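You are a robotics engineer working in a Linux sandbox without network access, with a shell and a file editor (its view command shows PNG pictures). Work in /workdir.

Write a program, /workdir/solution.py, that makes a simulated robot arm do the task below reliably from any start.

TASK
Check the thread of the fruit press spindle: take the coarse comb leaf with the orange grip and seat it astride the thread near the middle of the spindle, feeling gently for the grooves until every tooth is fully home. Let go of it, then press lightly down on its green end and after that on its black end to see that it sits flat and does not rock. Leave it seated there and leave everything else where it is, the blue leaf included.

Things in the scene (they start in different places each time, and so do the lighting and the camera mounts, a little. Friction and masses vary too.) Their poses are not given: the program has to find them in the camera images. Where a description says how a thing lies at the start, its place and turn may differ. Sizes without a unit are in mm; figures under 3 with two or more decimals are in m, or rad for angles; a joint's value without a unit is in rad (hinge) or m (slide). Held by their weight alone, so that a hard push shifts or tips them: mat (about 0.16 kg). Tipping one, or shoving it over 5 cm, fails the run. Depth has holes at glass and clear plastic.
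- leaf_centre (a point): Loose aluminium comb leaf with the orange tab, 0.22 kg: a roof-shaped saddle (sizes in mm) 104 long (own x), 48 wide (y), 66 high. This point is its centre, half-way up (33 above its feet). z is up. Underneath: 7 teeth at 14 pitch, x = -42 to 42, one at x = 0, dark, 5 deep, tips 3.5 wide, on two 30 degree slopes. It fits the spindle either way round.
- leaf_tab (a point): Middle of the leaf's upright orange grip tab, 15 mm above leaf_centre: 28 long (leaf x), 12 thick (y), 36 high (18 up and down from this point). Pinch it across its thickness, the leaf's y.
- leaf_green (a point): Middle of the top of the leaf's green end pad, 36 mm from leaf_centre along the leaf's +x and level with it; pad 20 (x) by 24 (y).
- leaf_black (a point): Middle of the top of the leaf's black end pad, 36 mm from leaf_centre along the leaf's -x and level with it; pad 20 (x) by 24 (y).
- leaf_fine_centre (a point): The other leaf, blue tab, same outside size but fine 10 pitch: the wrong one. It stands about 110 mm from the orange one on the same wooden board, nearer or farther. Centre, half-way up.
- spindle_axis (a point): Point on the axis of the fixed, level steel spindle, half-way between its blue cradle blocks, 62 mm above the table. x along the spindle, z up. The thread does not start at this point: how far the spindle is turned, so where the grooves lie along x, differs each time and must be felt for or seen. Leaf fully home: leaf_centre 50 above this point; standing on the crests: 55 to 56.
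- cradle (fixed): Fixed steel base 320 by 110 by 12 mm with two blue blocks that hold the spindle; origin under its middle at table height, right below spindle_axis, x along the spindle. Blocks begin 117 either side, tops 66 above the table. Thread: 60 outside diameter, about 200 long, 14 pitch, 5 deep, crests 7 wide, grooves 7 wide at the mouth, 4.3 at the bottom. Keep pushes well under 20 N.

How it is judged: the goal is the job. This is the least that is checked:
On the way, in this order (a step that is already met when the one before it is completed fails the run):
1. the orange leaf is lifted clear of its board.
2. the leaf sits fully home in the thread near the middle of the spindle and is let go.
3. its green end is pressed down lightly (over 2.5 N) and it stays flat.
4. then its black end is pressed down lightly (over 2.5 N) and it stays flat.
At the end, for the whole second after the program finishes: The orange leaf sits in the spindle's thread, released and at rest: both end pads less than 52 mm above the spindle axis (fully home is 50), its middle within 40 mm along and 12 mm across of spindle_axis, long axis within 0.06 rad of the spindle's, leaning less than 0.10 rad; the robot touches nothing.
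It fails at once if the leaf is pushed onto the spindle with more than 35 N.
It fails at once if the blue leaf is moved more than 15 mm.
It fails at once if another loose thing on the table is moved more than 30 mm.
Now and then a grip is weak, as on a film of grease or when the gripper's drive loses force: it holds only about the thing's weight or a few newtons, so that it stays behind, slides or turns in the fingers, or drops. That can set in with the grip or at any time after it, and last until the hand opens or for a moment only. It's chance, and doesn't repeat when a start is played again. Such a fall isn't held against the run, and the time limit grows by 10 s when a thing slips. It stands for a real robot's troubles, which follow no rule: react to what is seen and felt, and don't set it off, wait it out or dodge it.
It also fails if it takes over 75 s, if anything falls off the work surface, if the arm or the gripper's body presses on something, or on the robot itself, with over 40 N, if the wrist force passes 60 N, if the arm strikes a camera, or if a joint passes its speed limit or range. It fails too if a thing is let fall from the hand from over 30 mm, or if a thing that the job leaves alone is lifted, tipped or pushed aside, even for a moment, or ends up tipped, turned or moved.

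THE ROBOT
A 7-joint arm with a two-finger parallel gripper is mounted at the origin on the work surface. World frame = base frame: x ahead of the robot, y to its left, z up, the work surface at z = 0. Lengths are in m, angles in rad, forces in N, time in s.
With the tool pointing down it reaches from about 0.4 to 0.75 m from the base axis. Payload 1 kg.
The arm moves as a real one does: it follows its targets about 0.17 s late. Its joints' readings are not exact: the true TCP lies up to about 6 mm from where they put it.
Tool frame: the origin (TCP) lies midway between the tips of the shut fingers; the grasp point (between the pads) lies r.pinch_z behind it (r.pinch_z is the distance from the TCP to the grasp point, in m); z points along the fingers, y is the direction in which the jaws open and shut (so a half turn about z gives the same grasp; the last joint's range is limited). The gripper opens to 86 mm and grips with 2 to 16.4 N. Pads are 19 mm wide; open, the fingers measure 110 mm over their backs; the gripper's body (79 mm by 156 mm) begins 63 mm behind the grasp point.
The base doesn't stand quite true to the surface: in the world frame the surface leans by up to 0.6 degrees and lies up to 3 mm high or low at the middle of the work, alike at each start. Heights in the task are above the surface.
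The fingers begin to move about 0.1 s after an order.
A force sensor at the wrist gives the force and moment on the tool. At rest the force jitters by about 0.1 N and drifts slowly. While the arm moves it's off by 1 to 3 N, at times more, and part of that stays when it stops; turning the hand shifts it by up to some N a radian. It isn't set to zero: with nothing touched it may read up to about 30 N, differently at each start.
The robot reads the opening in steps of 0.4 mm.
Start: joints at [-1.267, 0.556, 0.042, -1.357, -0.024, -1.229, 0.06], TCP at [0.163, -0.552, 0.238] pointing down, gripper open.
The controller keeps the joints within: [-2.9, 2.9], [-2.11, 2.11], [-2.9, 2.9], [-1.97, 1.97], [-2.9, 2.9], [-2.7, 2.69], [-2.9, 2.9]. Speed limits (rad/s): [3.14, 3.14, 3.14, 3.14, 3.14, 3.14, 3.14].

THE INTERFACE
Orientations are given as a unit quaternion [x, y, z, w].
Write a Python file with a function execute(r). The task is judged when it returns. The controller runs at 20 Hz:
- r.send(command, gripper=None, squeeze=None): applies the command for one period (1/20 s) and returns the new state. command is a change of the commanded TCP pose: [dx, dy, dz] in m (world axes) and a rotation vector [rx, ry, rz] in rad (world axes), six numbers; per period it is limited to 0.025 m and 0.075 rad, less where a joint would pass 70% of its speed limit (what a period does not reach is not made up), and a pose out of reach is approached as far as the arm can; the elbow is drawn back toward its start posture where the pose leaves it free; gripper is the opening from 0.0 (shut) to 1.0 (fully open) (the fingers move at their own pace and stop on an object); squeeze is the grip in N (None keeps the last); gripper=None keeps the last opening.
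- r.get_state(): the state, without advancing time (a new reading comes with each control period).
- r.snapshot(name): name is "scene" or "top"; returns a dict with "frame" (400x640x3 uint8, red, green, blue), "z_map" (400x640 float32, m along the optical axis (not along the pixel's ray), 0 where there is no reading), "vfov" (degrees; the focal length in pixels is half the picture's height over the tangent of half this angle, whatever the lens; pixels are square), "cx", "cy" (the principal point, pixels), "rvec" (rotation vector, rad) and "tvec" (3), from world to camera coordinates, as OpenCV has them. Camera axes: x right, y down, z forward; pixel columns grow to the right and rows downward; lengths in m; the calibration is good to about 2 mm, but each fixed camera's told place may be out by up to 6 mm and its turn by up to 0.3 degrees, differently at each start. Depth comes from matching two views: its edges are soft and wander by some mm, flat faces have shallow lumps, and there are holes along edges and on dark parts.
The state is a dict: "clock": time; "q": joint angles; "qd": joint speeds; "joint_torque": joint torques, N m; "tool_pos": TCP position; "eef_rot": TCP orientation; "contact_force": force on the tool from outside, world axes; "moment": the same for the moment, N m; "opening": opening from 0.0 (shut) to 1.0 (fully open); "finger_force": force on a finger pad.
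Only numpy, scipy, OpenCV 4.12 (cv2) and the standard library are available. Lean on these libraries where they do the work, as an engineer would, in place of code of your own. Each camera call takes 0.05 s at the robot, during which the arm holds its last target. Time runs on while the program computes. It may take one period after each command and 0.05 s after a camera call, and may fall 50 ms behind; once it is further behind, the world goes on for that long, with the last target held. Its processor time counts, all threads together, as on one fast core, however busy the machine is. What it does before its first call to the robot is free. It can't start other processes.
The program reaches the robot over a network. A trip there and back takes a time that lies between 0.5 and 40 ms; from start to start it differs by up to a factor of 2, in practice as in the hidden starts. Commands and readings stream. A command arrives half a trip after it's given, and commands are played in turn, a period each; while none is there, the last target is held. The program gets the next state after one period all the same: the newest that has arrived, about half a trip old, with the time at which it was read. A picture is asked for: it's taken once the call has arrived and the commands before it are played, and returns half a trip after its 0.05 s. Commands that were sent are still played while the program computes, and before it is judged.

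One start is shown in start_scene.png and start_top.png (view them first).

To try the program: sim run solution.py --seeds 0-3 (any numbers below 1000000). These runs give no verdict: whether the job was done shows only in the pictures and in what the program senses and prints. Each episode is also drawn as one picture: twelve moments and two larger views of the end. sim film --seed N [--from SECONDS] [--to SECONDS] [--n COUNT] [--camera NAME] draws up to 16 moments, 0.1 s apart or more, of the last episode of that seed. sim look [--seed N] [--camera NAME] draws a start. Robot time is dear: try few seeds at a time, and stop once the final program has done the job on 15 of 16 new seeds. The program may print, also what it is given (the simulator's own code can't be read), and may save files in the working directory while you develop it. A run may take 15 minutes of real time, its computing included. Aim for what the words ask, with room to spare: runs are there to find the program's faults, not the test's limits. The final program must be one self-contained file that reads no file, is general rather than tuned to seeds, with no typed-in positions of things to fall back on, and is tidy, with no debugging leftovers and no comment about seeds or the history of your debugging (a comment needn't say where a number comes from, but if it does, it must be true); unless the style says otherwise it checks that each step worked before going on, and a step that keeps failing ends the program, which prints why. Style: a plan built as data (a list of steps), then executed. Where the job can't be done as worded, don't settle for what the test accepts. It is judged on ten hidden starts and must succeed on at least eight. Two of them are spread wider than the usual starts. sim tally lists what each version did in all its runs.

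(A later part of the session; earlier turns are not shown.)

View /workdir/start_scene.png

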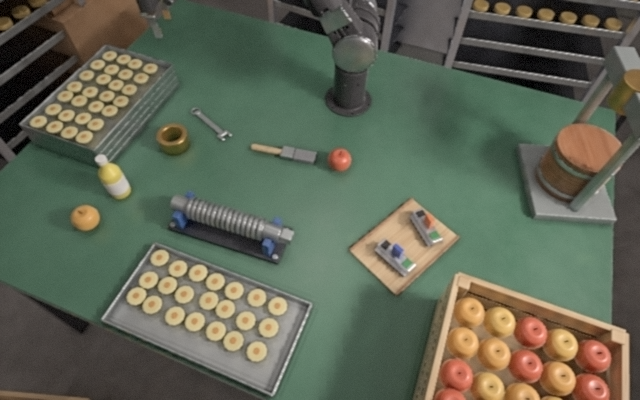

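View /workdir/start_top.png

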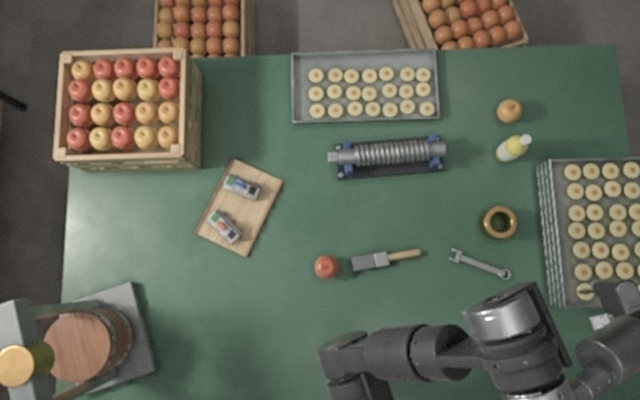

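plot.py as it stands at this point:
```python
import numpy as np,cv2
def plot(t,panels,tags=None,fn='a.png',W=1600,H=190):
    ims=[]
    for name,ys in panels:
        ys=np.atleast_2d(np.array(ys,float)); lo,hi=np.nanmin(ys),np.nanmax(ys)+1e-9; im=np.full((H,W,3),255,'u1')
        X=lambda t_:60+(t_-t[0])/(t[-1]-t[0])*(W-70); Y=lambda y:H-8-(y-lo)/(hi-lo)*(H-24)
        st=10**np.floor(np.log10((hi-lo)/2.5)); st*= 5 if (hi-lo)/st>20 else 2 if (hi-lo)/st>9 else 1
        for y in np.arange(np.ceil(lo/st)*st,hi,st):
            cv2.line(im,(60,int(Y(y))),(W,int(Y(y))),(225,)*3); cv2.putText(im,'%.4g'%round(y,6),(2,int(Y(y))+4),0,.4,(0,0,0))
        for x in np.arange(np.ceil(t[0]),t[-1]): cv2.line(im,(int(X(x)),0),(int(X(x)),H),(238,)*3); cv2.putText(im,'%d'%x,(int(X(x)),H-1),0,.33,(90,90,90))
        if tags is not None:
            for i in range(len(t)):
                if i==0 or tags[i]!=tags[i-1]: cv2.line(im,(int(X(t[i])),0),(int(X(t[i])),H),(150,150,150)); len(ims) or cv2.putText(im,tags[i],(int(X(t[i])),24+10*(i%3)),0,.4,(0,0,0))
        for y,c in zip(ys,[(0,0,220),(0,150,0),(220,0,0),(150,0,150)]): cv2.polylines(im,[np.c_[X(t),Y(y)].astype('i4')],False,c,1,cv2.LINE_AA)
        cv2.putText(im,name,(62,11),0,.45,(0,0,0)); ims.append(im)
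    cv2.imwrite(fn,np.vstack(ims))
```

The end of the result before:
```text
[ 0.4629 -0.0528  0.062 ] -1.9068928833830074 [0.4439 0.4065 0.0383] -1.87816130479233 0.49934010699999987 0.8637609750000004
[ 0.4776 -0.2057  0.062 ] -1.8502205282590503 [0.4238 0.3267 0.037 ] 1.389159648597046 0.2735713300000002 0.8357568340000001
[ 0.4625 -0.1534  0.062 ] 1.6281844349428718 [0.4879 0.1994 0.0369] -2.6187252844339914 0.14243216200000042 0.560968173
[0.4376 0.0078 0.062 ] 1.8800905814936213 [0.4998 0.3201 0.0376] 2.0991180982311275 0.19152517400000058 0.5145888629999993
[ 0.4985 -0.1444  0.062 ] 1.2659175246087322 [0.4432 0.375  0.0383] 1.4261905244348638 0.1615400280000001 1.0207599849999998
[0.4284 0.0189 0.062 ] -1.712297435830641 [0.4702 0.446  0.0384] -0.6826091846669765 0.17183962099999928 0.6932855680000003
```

```bash
cd /workdir; cat solution.py wrap.txt > dev.py; sim run dev.py --seeds 1-2
```

```text
seed 1: ran (43.02 s, 0.39 s of it while the program computed)
  peaks (forces smoothed over 0.04 s; joint_speed as a share of its limit): {'wrist_N': 12.29, 'joint_speed': 0.24}
  printed:
      0.0 s  find the spindle
      0.5 s  find the orange leaf
      1.0 s  go to the leaf
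      6.2 s  pinch the tab
      8.4 s  lift the leaf
      9.6 s  carry it to the spindle
     11.5 s  line it up
      held: [-0.6 -3.7 -1.9] mm from the tips, pitch 0.00, match 0.58
     13.0 s  feel for the grooves
      taps: [ 0.   0.2  0.2  0.1 -4.9] mm
     22.0 s  push it home
      sank 5.7 mm below the crests
     24.4 s  let go
     25.5 s  look at the seat
      seen 4.7 along, -0.0 across (2.8), 48.4 up, roll -0.007, match 0.88
     26.2 s  gauge a crest
      crest 2.2
     29.5 s  press the green end
      6.2 N: pad 50.4 mm above the axis, gave 0.1 mm
     34.8 s  press the black end
      5.0 N: pad 51.0 mm above the axis, gave 0.2 mm
     40.3 s  withdraw
     40.9 s  look at the result
      seen 5.9 along, 5.0 across (8.0), 48.0 up, roll -0.069, match 0.90
    Done: the leaf is home, and lay flat under both presses.
    log 8af7
seed 2: ran (41.28 s, 0.57 s of it while the program computed)
  peaks (forces smoothed over 0.04 s; joint_speed as a share of its limit): {'wrist_N': 17.75, 'joint_speed': 0.26}
  printed:
      0.0 s  find the spindle
      0.5 s  find the orange leaf
      1.0 s  go to the leaf
      6.3 s  pinch the tab
      8.7 s  lift the leaf
      9.8 s  carry it to the spindle
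     12.7 s  line it up
      held: [-1.9  3.6 -5. ] mm from the tips, pitch -0.02, match 0.60
     14.2 s  feel for the grooves
      taps: [ 0.  -0.1 -5.5] mm
     20.2 s  push it home
      sank 5.8 mm below the crests
     22.6 s  let go
     23.7 s  look at the seat
      seen -1.9 along, 0.3 across (-2.2), 49.9 up, roll -0.007, match 0.88
     24.4 s  gauge a crest
      crest 2.8
     27.5 s  press the green end
      5.3 N: pad 50.3 mm above the axis, gave 0.1 mm
     32.8 s  press the black end
      4.6 N: pad 50.8 mm above the axis, gave 0.3 mm
     38.4 s  withdraw
     39.0 s  look at the result
      seen 11.8 along, 0.9 across (-1.3), 28.2 up, roll 0.169, match 0.68
    Done: the leaf is home, and lay flat under both presses.
    log 8031
seed 1 drawn, picture: /workdir/pics/film_11_1.png
seed 2 drawn, picture: /workdir/pics/film_11_2.png
2 run
```

View /workdir/pics/film_11_2.png

```bash
cd /workdir; cat > pl.py <<'E'
from plot import *; import pickle,sys; from scipy.spatial.transform import Rotation as Rot
log,sh,sp=pickle.load(open('logs/%s.pkl'%sys.argv[1],'rb')); tags=[l[0] for l in log]
i0=tags.index(sys.argv[2]); i1=len(tags)-tags[::-1].index(sys.argv[3])
L=log[i0:i1]; t=np.array([l[2]['clock'] for l in L]); R=sp[1]; g=lambda k:np.array([l[2][k] for l in L])
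if R[0,1]<0: R=R@np.diag([-1,-1,1])
p=(g('tool_pos')-g('tool_pos')[0])@R*1e3; c=np.array([l[1] for l in L]); c=(c-c[0])@R*1e3; f=(g('contact_force')-g('contact_force')[0])@R; m=(g('moment')-g('moment')[0])@R
rv=(Rot.from_quat(g('eef_rot'))*Rot.from_quat(g('eef_rot')[0]).inv()).as_rotvec()@R
plot(t,[('x meas,cmd',[p[:,0],c[:,0]]),('y (outward)',[p[:,1],c[:,1]]),('z',[p[:,2],c[:,2]]),('F',f.T),('rot',rv.T),('ff',[g('finger_force')])],[l[0] for l in L],sys.argv[4],H=200)
E
python3 pl.py 8031 let_go withdraw a.png; python3 pl.py 8af7 let_go withdraw b.png;  python3 pl.py 8031 line_up push_home c.png
```

View /workdir/a.png

View /workdir/b.png

View /workdir/c.png

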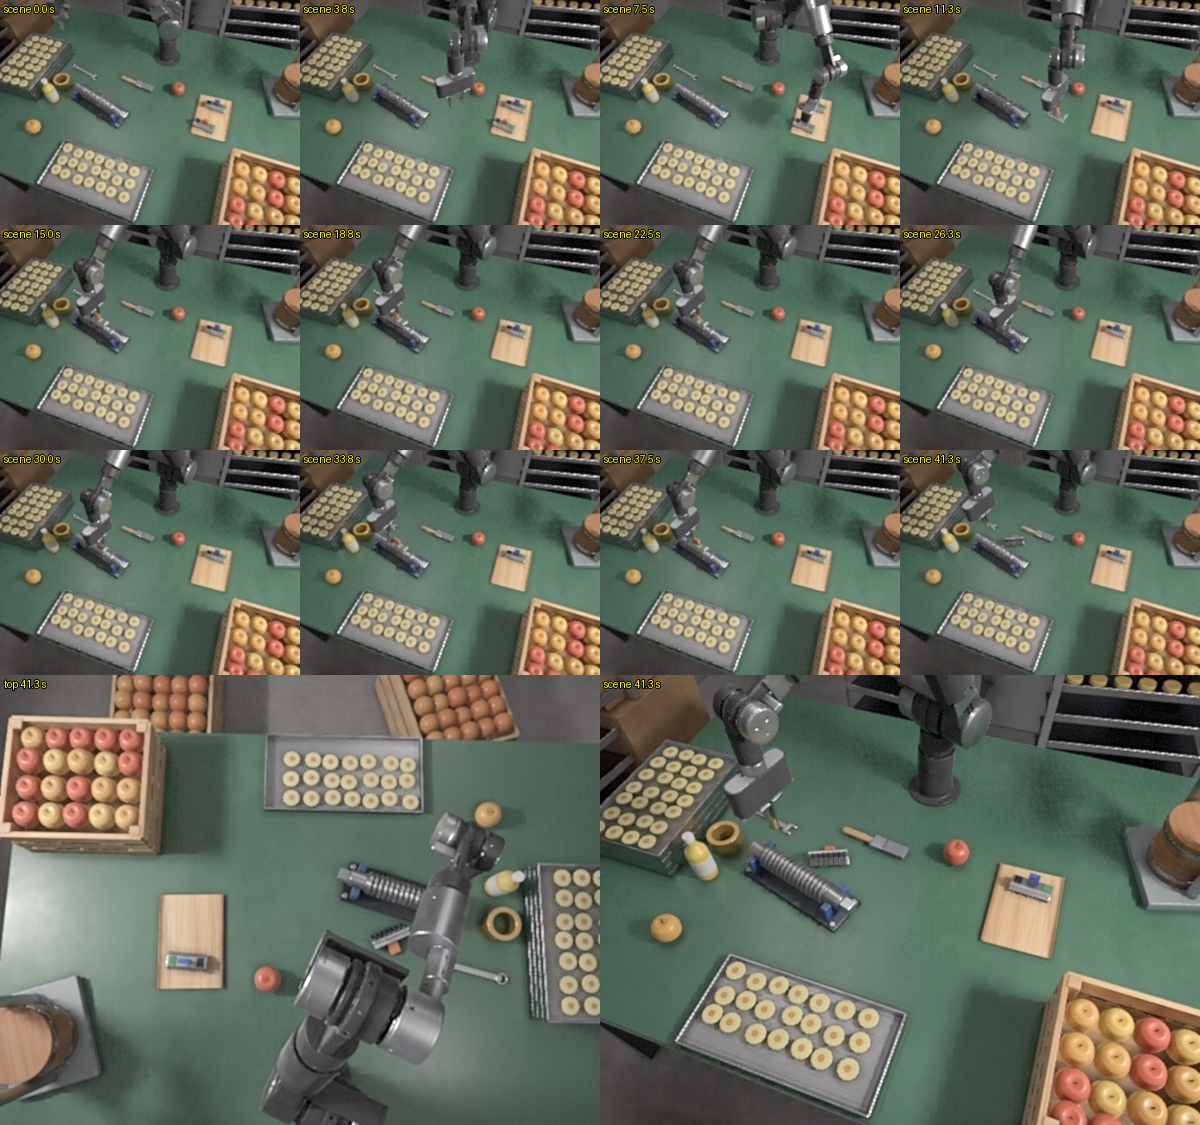

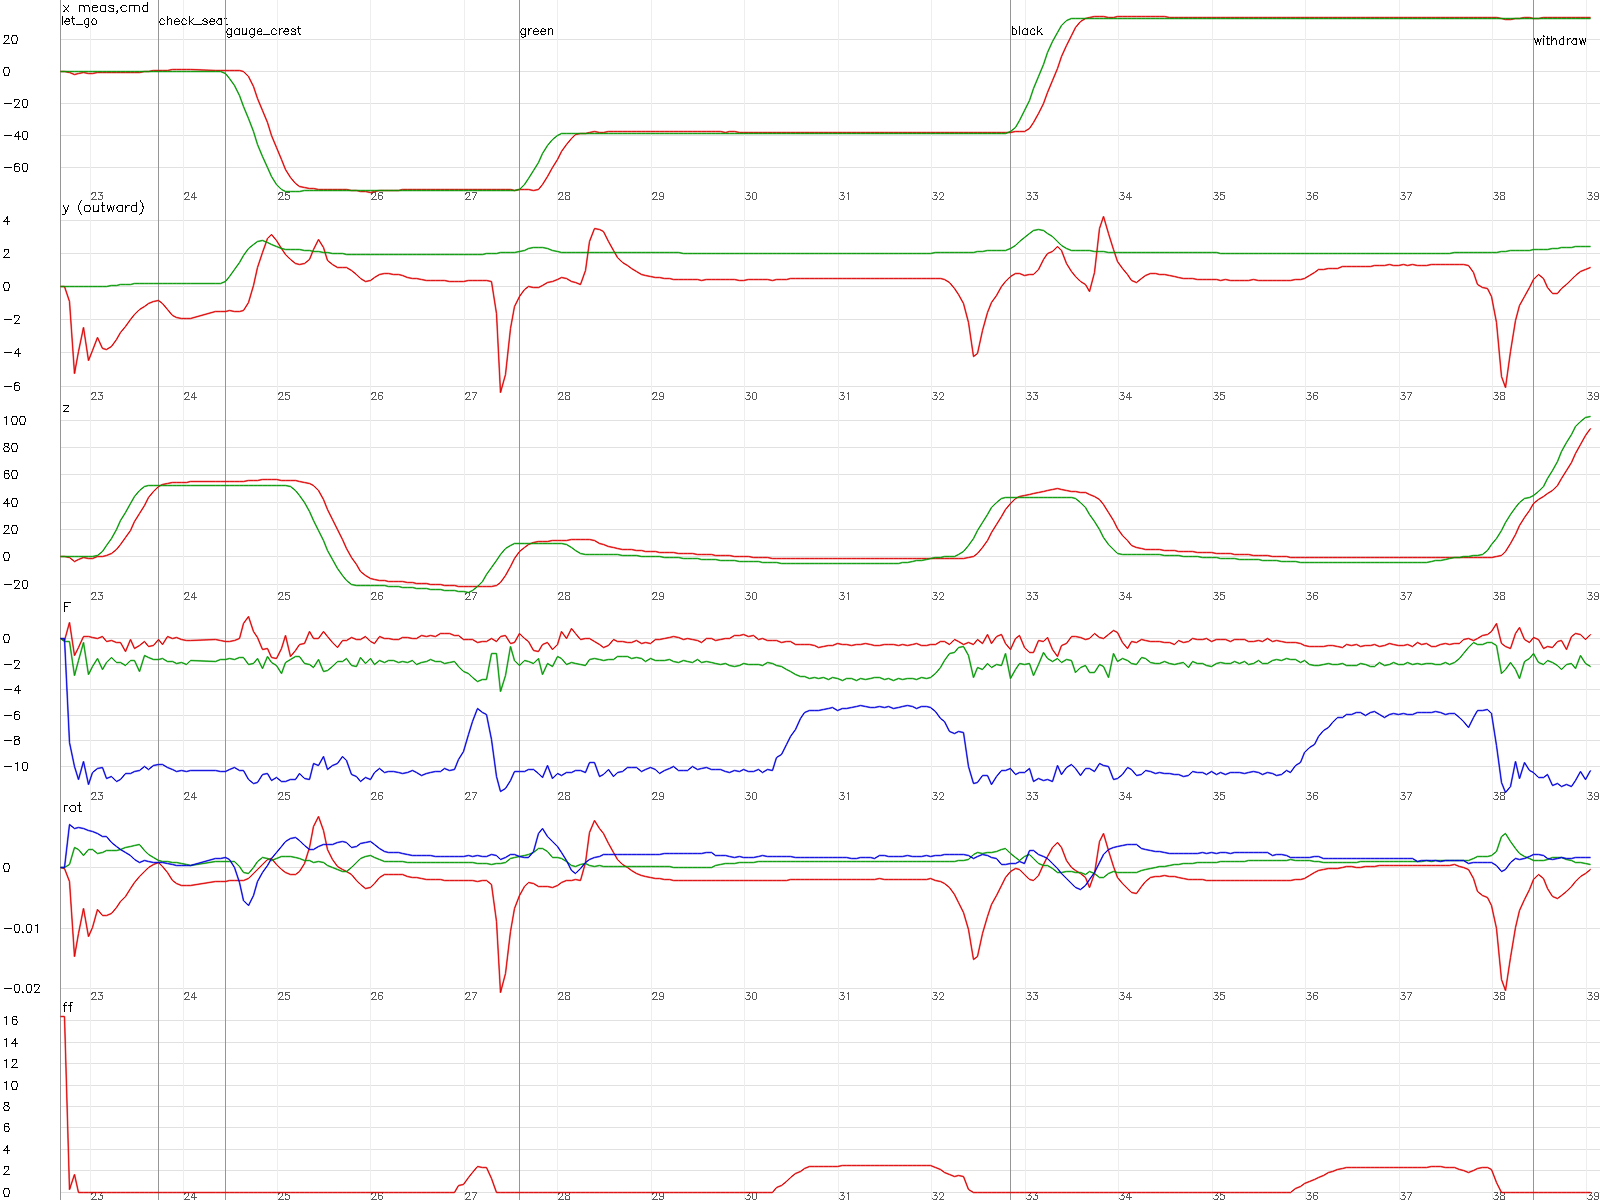

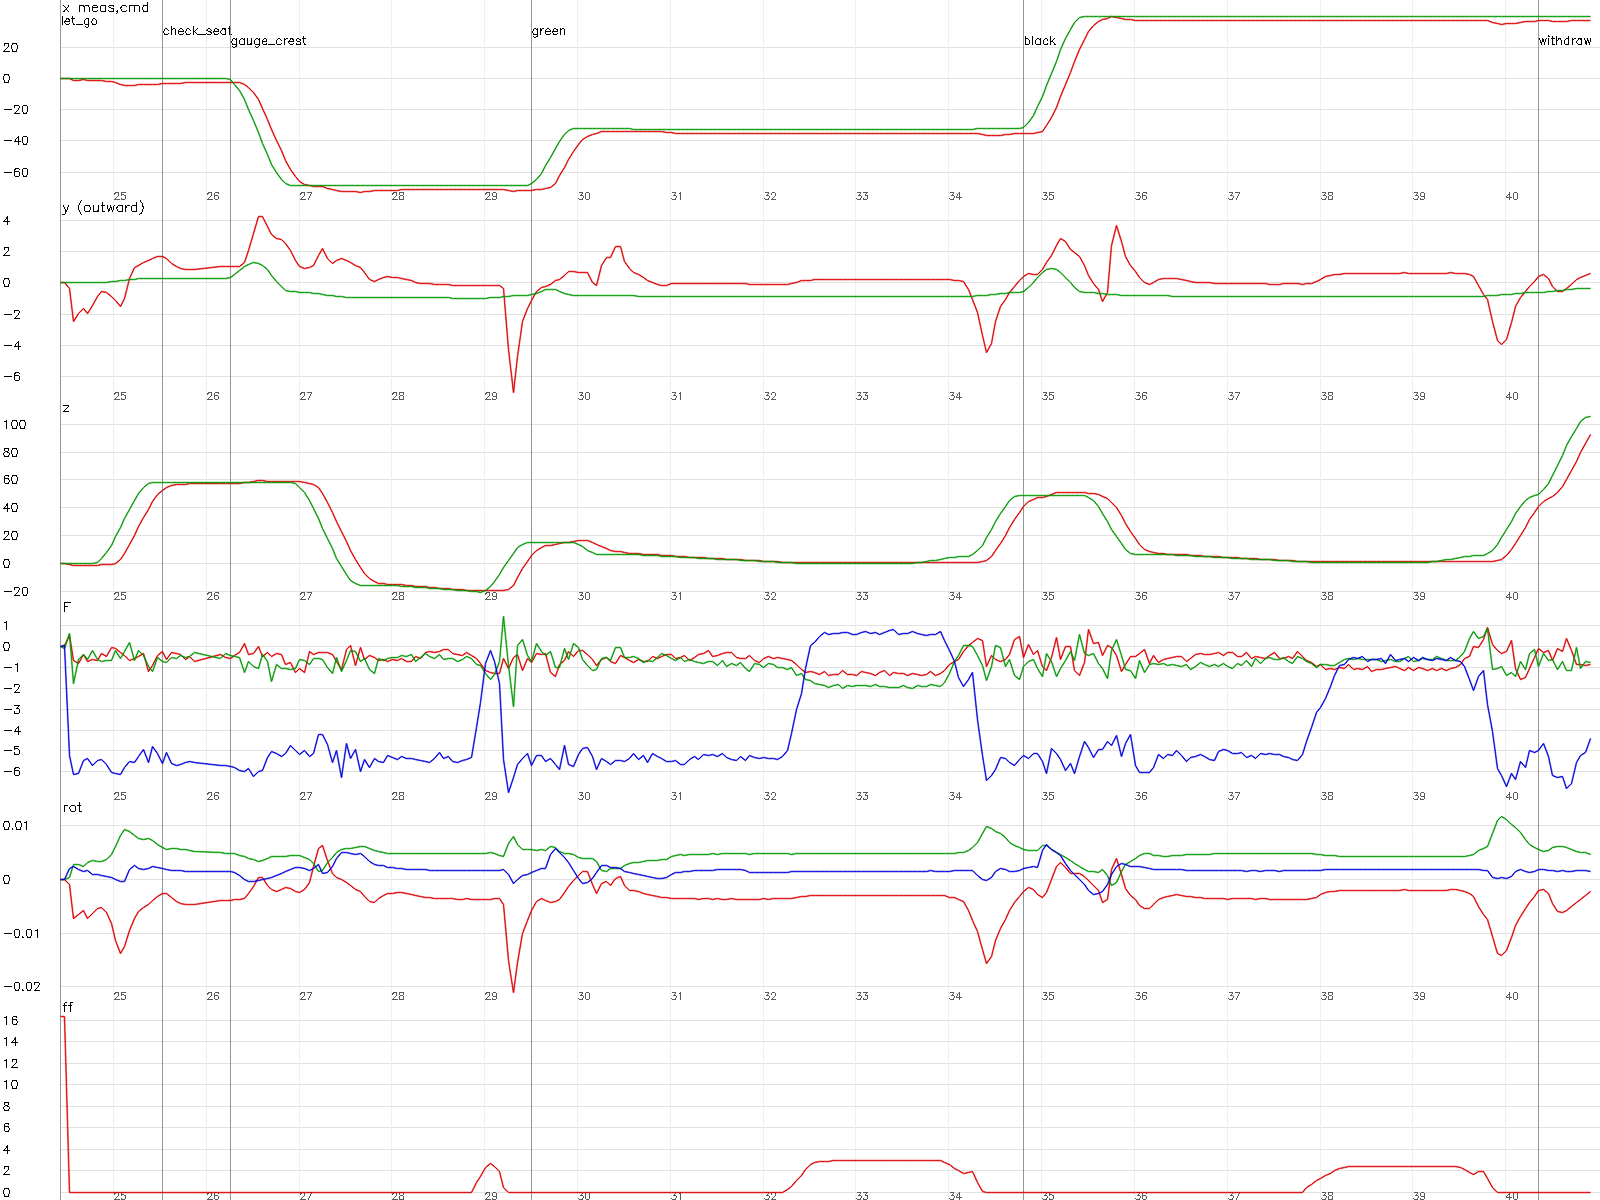

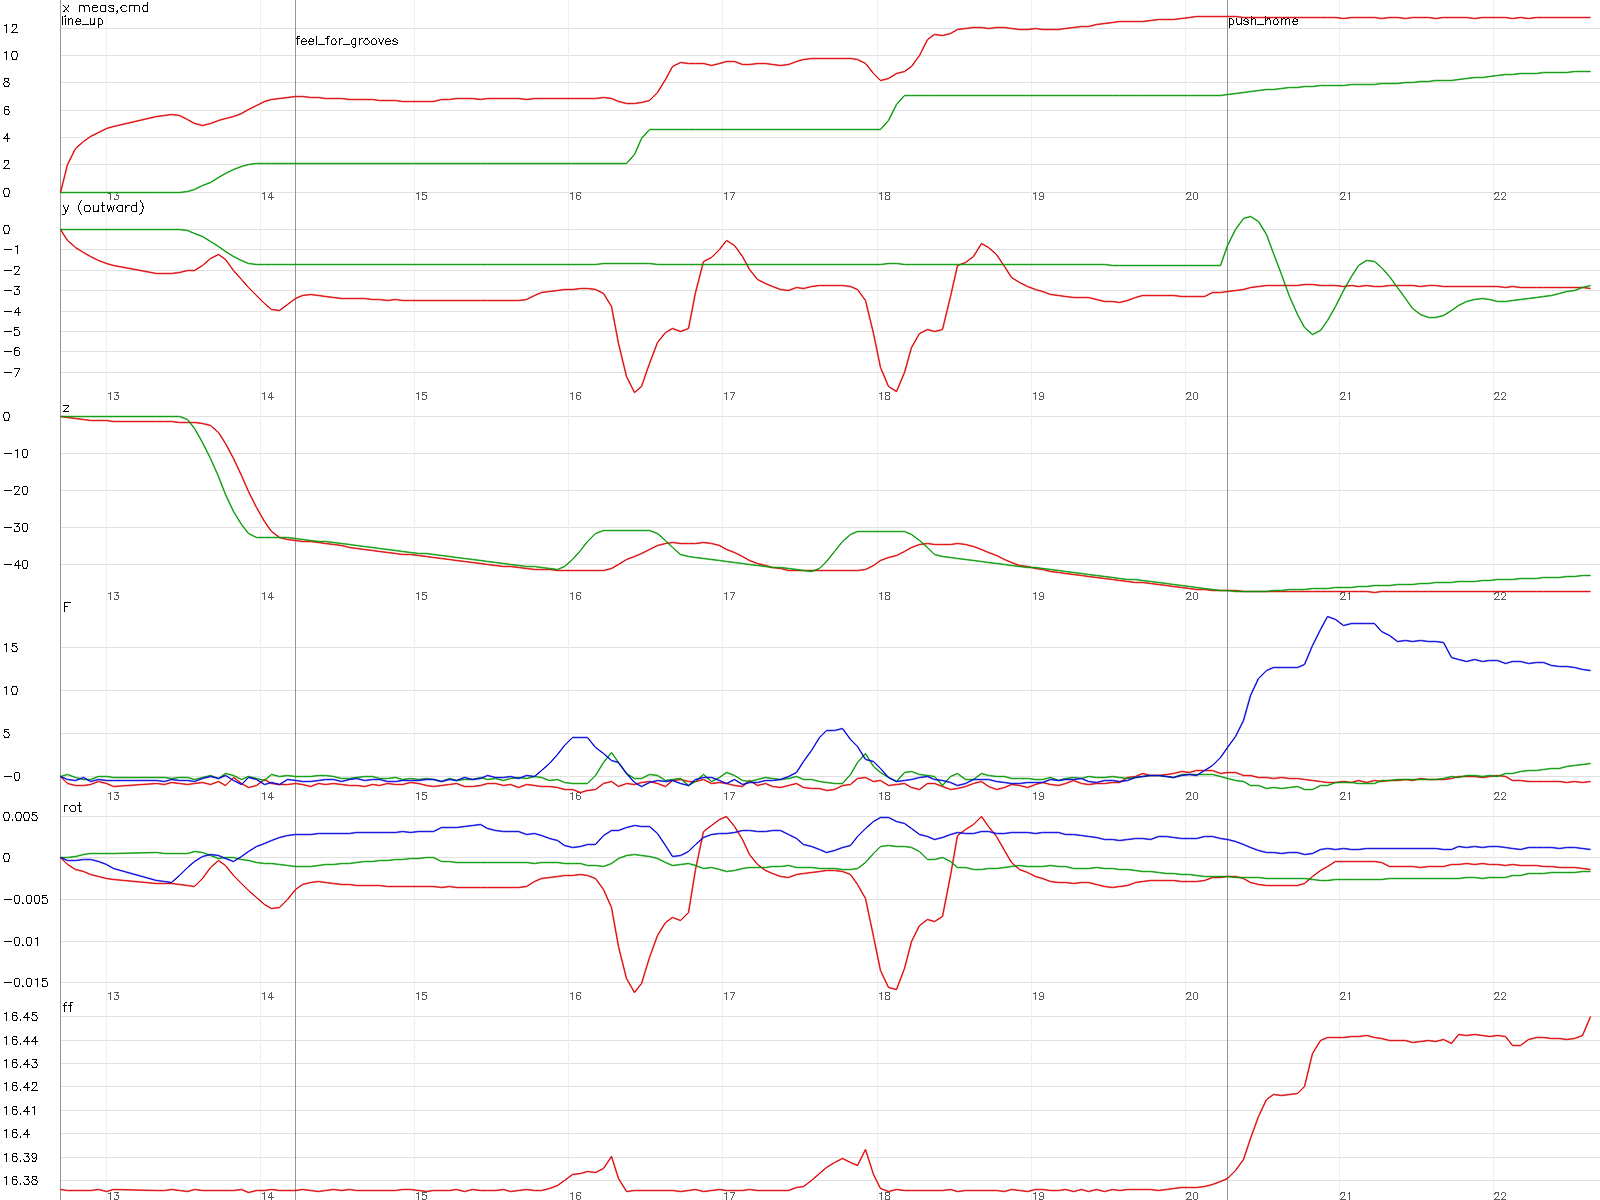

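```bash
cd /workdir; cat > pj.py <<'E'
from plot import *; import pickle,sys
log,sh,sp=pickle.load(open('logs/%s.pkl'%sys.argv[1],'rb')); t=np.array([l[2]['clock'] for l in log])
m=(t>float(sys.argv[2]))&(t<float(sys.argv[3])); L=[l for l,k in zip(log,m) if k]; t=t[m]; g=lambda k:np.array([l[2][k] for l in L])
q=(g('q')-g('q')[0])*1e3; tau=g('joint_torque')-g('joint_torque')[0]; c=np.array([l[1] for l in L]); c=(c-c[0])*1e3; p=(g('tool_pos')-g('tool_pos')[0])*1e3
rad=g('tool_pos')[0]*[1,1,0]; rad/=np.linalg.norm(rad); f=g('contact_force')-g('contact_force')[0]
np.set_printoptions(precision=2,suppress=True,linewidth=200)
for i in range(len(t)): print('%.2f'%t[i],'cmd r,z %6.2f %6.2f meas %6.2f %6.2f'%(c[i]@rad,c[i,2],p[i]@rad,p[i,2]),'F %5.1f %5.1f'%(f[i]@rad,f[i,2]),q[i],tau[i,[1,3,5]])
E
python3 pj.py 8031 35.4 38.5; python3 pj.py 8031 26.7 27.6
```

```text
35.44 cmd r,z   0.00   0.00 meas   0.00   0.00 F   0.0   0.0 [0. 0. 0. 0. 0. 0. 0.] [0. 0. 0.]
35.49 cmd r,z  -0.00  -0.17 meas  -0.01  -0.18 F   0.2  -0.1 [-0.05  0.22  0.08 -0.21 -0.    0.42 -0.04] [ 0.04 -0.    0.11]
35.54 cmd r,z  -0.00  -0.35 meas  -0.02  -0.37 F  -0.0  -0.2 [-0.04  0.48  0.12 -0.37 -0.01  0.83  0.  ] [-0.08  0.04  0.18]
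35.59 cmd r,z  -0.00  -0.52 meas  -0.02  -0.54 F  -0.0  -0.1 [-0.13  0.71  0.2  -0.56 -0.03  1.23  0.01] [-0.06 -0.05  0.19]
35.64 cmd r,z  -0.00  -0.70 meas  -0.03  -0.73 F   0.2  -0.1 [-0.17  0.96  0.24 -0.73 -0.    1.65  0.42] [-0.02 -0.08  0.1 ]
35.69 cmd r,z  -0.00  -0.87 meas  -0.02  -0.89 F   0.3  -0.3 [-0.18  1.18  0.29 -0.89 -0.01  2.05  0.43] [-0.02  0.02  0.07]
35.74 cmd r,z  -0.00  -1.05 meas  -0.02  -1.06 F   0.1  -0.2 [-0.22  1.4   0.33 -1.07 -0.02  2.46  0.45] [ 0.01 -0.01  0.02]
35.79 cmd r,z  -0.00  -1.22 meas  -0.02  -1.24 F   0.3   0.0 [-0.28  1.65  0.38 -1.23 -0.04  2.87  0.45] [-0.07 -0.05  0.21]
35.84 cmd r,z  -0.01  -1.40 meas  -0.04  -1.42 F   0.3  -0.1 [-0.28  1.88  0.42 -1.42 -0.02  3.25  0.9 ] [-0.07  0.02  0.1 ]
35.89 cmd r,z  -0.01  -1.57 meas   0.01  -1.54 F   0.3   0.5 [-0.32  2.09  0.45 -1.47 -0.04  3.61  0.86] [-0.08 -0.12  0.09]
35.94 cmd r,z  -0.01  -1.75 meas   0.02  -1.57 F  -0.0   0.7 [-0.32  2.11  0.46 -1.55 -0.06  3.78  0.85] [ 0.41 -0.12  0.2 ]
35.99 cmd r,z  -0.01  -1.92 meas   0.09  -1.61 F   0.1   1.5 [-0.33  2.2   0.45 -1.52 -0.11  4.02  0.86] [ 0.68 -0.22  0.2 ]
36.04 cmd r,z  -0.01  -1.92 meas   0.26  -1.68 F  -0.2   1.9 [-0.33  2.31  0.5  -1.53 -0.08  4.62  0.88] [ 0.91 -0.38  0.15]
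36.09 cmd r,z  -0.01  -1.92 meas   0.45  -1.73 F  -0.3   2.1 [-0.34  2.43  0.56 -1.47 -0.14  5.17  0.87] [ 1.13 -0.47  0.19]
36.14 cmd r,z  -0.01  -1.92 meas   0.61  -1.76 F  -0.2   2.7 [-0.35  2.53  0.59 -1.37 -0.16  5.56  0.89] [ 1.22 -0.78  0.17]
36.19 cmd r,z  -0.01  -1.92 meas   0.65  -1.80 F  -0.2   3.2 [-0.38  2.57  0.62 -1.42 -0.21  5.78  1.28] [ 1.53 -0.75  0.12]
36.24 cmd r,z  -0.01  -1.95 meas   0.70  -1.81 F  -0.1   3.4 [-0.4   2.62  0.67 -1.39 -0.21  5.91  1.26] [ 1.6  -0.98  0.17]
36.29 cmd r,z  -0.01  -1.98 meas   0.69  -1.84 F  -0.2   3.8 [-0.42  2.63  0.71 -1.44 -0.24  5.95  1.27] [ 2.03 -1.    0.14]
36.34 cmd r,z  -0.01  -1.99 meas   0.72  -1.84 F  -0.2   4.2 [-0.48  2.63  0.71 -1.45 -0.27  6.07  1.26] [ 2.1  -1.13  0.16]
36.39 cmd r,z  -0.01  -2.00 meas   0.79  -1.86 F  -0.1   4.2 [-0.52  2.67  0.79 -1.42 -0.27  6.23  1.27] [ 2.14 -1.21  0.06]
36.44 cmd r,z  -0.01  -2.00 meas   0.82  -1.85 F  -0.2   4.5 [-0.53  2.67  0.83 -1.4  -0.29  6.3   1.26] [ 2.11 -1.23  0.08]
36.49 cmd r,z  -0.01  -2.00 meas   0.82  -1.86 F  -0.3   4.4 [-0.55  2.66  0.85 -1.43 -0.3   6.33  1.29] [ 2.23 -1.16  0.1 ]
36.54 cmd r,z  -0.01  -2.00 meas   0.80  -1.88 F  -0.3   4.6 [-0.58  2.7   0.84 -1.43 -0.29  6.31  1.28] [ 2.26 -1.17  0.07]
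36.59 cmd r,z  -0.01  -2.00 meas   0.81  -1.87 F  -0.1   4.6 [-0.6   2.68  0.89 -1.42 -0.29  6.28  1.24] [ 2.19 -1.17  0.06]
36.64 cmd r,z  -0.01  -2.00 meas   0.84  -1.87 F  -0.2   4.4 [-0.63  2.69  0.92 -1.4  -0.28  6.33  1.28] [ 2.16 -1.25  0.19]
36.69 cmd r,z  -0.01  -2.00 meas   0.83  -1.85 F  -0.3   4.6 [-0.66  2.64  0.96 -1.42 -0.31  6.3   1.27] [ 2.13 -1.22  0.17]
36.74 cmd r,z  -0.01  -2.00 meas   0.84  -1.87 F  -0.3   4.7 [-0.67  2.67  1.   -1.42 -0.29  6.36  1.28] [ 2.18 -1.2   0.15]
36.79 cmd r,z  -0.01  -2.00 meas   0.89  -1.88 F  -0.1   4.4 [-0.7   2.7   1.05 -1.39 -0.3   6.47  1.26] [ 2.08 -1.2   0.04]
36.84 cmd r,z  -0.01  -2.00 meas   0.88  -1.87 F  -0.3   4.3 [-0.75  2.66  1.06 -1.43 -0.3   6.49  1.27] [ 2.16 -1.34  0.18]
36.89 cmd r,z  -0.01  -2.01 meas   0.92  -1.86 F  -0.1   4.5 [-0.74  2.67  1.09 -1.36 -0.32  6.47  1.27] [ 2.13 -1.3   0.07]
36.94 cmd r,z  -0.01  -2.01 meas   0.90  -1.86 F   0.0   4.5 [-0.77  2.65  1.08 -1.4  -0.3   6.47  1.26] [ 2.04 -1.31  0.1 ]
36.99 cmd r,z  -0.01  -2.01 meas   0.89  -1.88 F  -0.1   4.5 [-0.79  2.68  1.1  -1.39 -0.34  6.46  1.26] [ 2.13 -1.29  0.15]
37.04 cmd r,z  -0.01  -2.01 meas   0.91  -1.87 F  -0.2   4.5 [-0.86  2.67  1.17 -1.38 -0.33  6.47  1.27] [ 2.04 -1.34  0.18]
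37.09 cmd r,z  -0.01  -2.01 meas   0.89  -1.87 F  -0.0   4.5 [-0.85  2.65  1.21 -1.42 -0.35  6.44  1.27] [ 2.05 -1.35  0.12]
37.14 cmd r,z  -0.01  -2.01 meas   0.90  -1.88 F  -0.2   4.5 [-0.85  2.68  1.19 -1.38 -0.34  6.44  1.29] [ 2.   -1.33  0.19]
37.19 cmd r,z  -0.01  -2.01 meas   0.90  -1.87 F  -0.0   4.6 [-0.9   2.67  1.22 -1.38 -0.38  6.42  1.73] [ 2.06 -1.26  0.21]
37.24 cmd r,z  -0.01  -1.92 meas   0.89  -1.89 F  -0.1   4.6 [-0.91  2.68  1.25 -1.39 -0.34  6.42  1.66] [ 2.02 -1.35  0.13]
37.29 cmd r,z  -0.01  -1.69 meas   0.89  -1.88 F  -0.1   4.6 [-0.9   2.67  1.28 -1.4  -0.34  6.43  1.66] [ 2.03 -1.35  0.06]
37.34 cmd r,z  -0.00  -1.33 meas   0.90  -1.87 F  -0.1   4.6 [-0.94  2.65  1.27 -1.39 -0.34  6.42  1.64] [ 1.52 -1.12  0.01]
37.39 cmd r,z  -0.00  -0.88 meas   0.92  -1.87 F  -0.2   4.7 [-0.97  2.65  1.31 -1.36 -0.35  6.43  1.66] [ 0.7  -1.14 -0.07]
37.44 cmd r,z  -0.00  -0.36 meas   0.91  -1.86 F  -0.2   4.6 [-1.02  2.63  1.33 -1.37 -0.36  6.41  1.69] [-0.44 -0.87 -0.25]
37.49 cmd r,z   0.00   0.20 meas   0.94  -1.88 F  -0.0   4.5 [-1.01  2.67  1.35 -1.39 -0.37  6.53  1.65] [-1.76 -0.67 -0.53]
37.54 cmd r,z   0.00   0.78 meas   0.94  -1.88 F  -0.2   4.6 [-1.05  2.66  1.42 -1.38 -0.38  6.51  1.65] [-3.52 -0.35 -0.92]
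37.59 cmd r,z   0.00   1.34 meas   0.96  -1.86 F  -0.0   4.6 [-1.08  2.63  1.43 -1.37 -0.39  6.52  1.68] [-5.28 -0.04 -1.38]
37.64 cmd r,z   0.01   1.86 meas   0.90  -1.86 F   0.3   4.3 [-1.13  2.67  1.46 -1.26 -0.4   6.16  1.65] [-7.24  0.31 -1.39]
37.69 cmd r,z   0.01   2.32 meas   0.91  -1.84 F   0.7   3.9 [-1.14  2.71  1.55 -1.07 -0.45  5.85  1.69] [-8.94  0.68 -1.53]
37.74 cmd r,z   0.01   2.67 meas   0.85  -1.83 F   1.2   3.5 [-1.21  2.74  1.63 -0.97 -0.53  5.48  2.18] [-11.13   1.09  -1.73]
37.79 cmd r,z   0.01   2.91 meas   0.44  -1.76 F   1.6   4.2 [-1.28  2.73  1.71 -0.75 -0.65  3.73  2.12] [-14.55   1.65  -1.76]
37.84 cmd r,z   0.01   2.99 meas  -0.27  -1.68 F   1.5   4.8 [-1.31  2.57  1.65 -0.78 -0.63  1.41  2.09] [-16.67   1.96  -1.67]
37.89 cmd r,z   0.01   3.99 meas  -0.43  -1.65 F   1.5   4.8 [-1.34  2.58  1.6  -0.66 -0.74  0.7   2.12] [-17.57   2.    -1.77]
37.94 cmd r,z   0.02   6.73 meas  -0.50  -1.64 F   1.7   4.9 [-1.36  2.62  1.66 -0.55 -0.77  0.3   2.1 ] [-19.51   2.4   -1.69]
37.99 cmd r,z   0.04  10.82 meas  -0.98  -1.54 F   1.7   4.5 [-1.44  2.41  1.62 -0.64 -0.88 -1.25  2.14] [-20.3    3.35  -1.83]
38.04 cmd r,z   0.06  15.87 meas  -2.51  -1.24 F   1.6   2.0 [-1.73  1.45  1.55 -1.48 -1.   -5.25  2.23] [-22.9    5.41  -1.86]
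38.09 cmd r,z   0.08  21.51 meas  -5.86  -0.41 F  -0.9  -0.9 [ -2.1   -0.83   1.84  -2.89   0.04 -14.82   2.52] [-25.69   7.44  -1.14]
38.14 cmd r,z   0.10  27.33 meas  -6.64   2.55 F  -0.6  -1.6 [ -1.72  -5.41   2.08  -0.94   0.06 -23.2    2.67] [-26.87   8.33  -1.05]
38.19 cmd r,z   0.12  32.97 meas  -4.46   8.33 F  -0.1  -1.1 [ -1.59 -12.97   2.75   5.64  -1.35 -31.72   3.16] [-24.45   6.95  -1.39]
38.24 cmd r,z   0.14  38.03 meas  -2.57  15.00 F  -0.4   0.8 [ -1.56 -21.66   2.95  13.06  -2.45 -42.74   3.54] [-21.81   6.17  -1.36]
38.29 cmd r,z   0.16  42.11 meas  -1.62  21.45 F  -1.0  -0.5 [ -1.71 -30.2    2.89  19.75  -3.19 -55.13   3.96] [-20.69   6.3   -1.35]
38.34 cmd r,z   0.17  44.85 meas  -1.06  27.44 F   0.1   0.7 [ -1.72 -38.2    3.    25.84  -3.86 -67.33   4.37] [-19.91   6.44  -1.23]
38.39 cmd r,z   0.17  45.85 meas  -0.53  32.90 F   0.3   0.1 [ -1.64 -45.39   3.21  31.57  -4.4  -78.42   4.73] [-18.8    6.37  -1.25]
38.44 cmd r,z   0.17  46.85 meas  -0.05  37.48 F   0.8  -0.0 [ -1.54 -51.32   3.58  36.5   -4.91 -87.7    5.07] [-17.89   6.16  -1.34]
38.49 cmd r,z   0.18  49.63 meas   0.21  40.84 F   0.1  -0.5 [ -1.74 -55.64   3.9   40.22  -5.26 -94.85   5.34] [-17.72   6.25  -1.25]
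26.74 cmd r,z   0.00   0.00 meas   0.00   0.00 F   0.0   0.0 [0. 0. 0. 0. 0. 0. 0.] [0. 0. 0.]
26.79 cmd r,z  -0.00  -0.25 meas  -0.02  -0.27 F  -0.1   0.2 [ 0.07  0.44 -0.13 -0.17  0.14  0.57 -0.09] [ 0.01 -0.01  0.08]
26.84 cmd r,z  -0.00  -0.50 meas  -0.04  -0.52 F  -0.0   0.1 [ 0.14  0.86 -0.29 -0.33  0.29  1.1  -0.23] [-0.01  0.   -0.03]
26.89 cmd r,z  -0.00  -0.75 meas  -0.03  -0.76 F  -0.0   0.2 [ 0.25  1.28 -0.42 -0.46  0.43  1.65 -0.38] [0.03 0.01 0.06]
26.94 cmd r,z  -0.00  -1.00 meas  -0.04  -0.99 F  -0.4   1.0 [ 0.35  1.67 -0.58 -0.56  0.55  2.09 -0.49] [ 0.06 -0.12  0.04]
26.99 cmd r,z  -0.00  -1.25 meas  -0.03  -1.01 F  -0.8   1.6 [ 0.45  1.76 -0.8  -0.52  0.74  2.16 -0.63] [ 0.77 -0.43  0.11]
27.04 cmd r,z  -0.01  -1.50 meas  -0.01  -1.03 F  -0.9   2.9 [ 0.65  1.89 -0.97 -0.36  0.79  2.08 -0.77] [ 1.08 -0.45  0.31]
27.09 cmd r,z  -0.00  -0.51 meas  -0.01  -1.06 F  -1.3   3.9 [ 0.75  1.97 -1.17 -0.34  1.    2.15 -0.89] [ 1.69 -0.65  0.44]
27.14 cmd r,z   0.01   2.17 meas  -0.00  -1.09 F  -1.6   4.9 [ 0.89  2.12 -1.36 -0.21  1.08  2.07 -0.98] [ 1.52 -0.7   0.4 ]
27.19 cmd r,z   0.02   6.13 meas   0.02  -1.08 F  -1.4   4.6 [ 0.98  2.09 -1.5  -0.25  1.19  2.25 -1.04] [-3.04  0.03 -0.06]
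27.24 cmd r,z   0.04  10.94 meas  -0.00  -1.07 F  -1.4   4.5 [ 1.09  2.1  -1.61 -0.23  1.22  2.18 -1.06] [-12.06   1.3   -1.22]
27.29 cmd r,z   0.06  16.17 meas  -0.06  -1.02 F   0.7   2.5 [ 1.16  2.28 -1.57  0.33  0.98  1.06 -1.  ] [-22.95   3.44  -1.76]
27.34 cmd r,z   0.09  21.40 meas  -2.00  -0.62 F   0.6  -0.4 [ 0.87  1.48 -1.11  0.36  1.11 -5.84 -0.97] [-27.04   5.54  -1.87]
27.39 cmd r,z   0.10  26.20 meas  -6.71   1.45 F  -2.4  -1.6 [  0.95  -3.25  -1.63  -1.56   1.58 -20.34  -0.9 ] [-27.43   8.79  -1.08]
27.44 cmd r,z   0.12  30.16 meas  -5.63   6.53 F  -1.1  -1.3 [  0.88 -10.83  -1.6    2.91   1.3  -29.35  -0.98] [-24.93   7.75  -1.36]
27.49 cmd r,z   0.13  32.85 meas  -2.89  13.16 F   1.2  -0.7 [  1.08 -19.94  -1.58  10.3    1.14 -38.8   -1.01] [-21.37   5.83  -1.6 ]
27.54 cmd r,z   0.13  33.84 meas  -1.53  19.23 F   0.1   0.0 [  1.53 -28.53  -2.08  16.27   1.16 -49.54  -0.98] [-18.85   5.78  -1.53]
27.59 cmd r,z   0.17  33.84 meas  -0.96  24.07 F  -0.3   0.0 [  1.66 -35.57  -2.64  20.52   1.23 -58.74  -0.97] [-17.73   6.06  -1.39]
```

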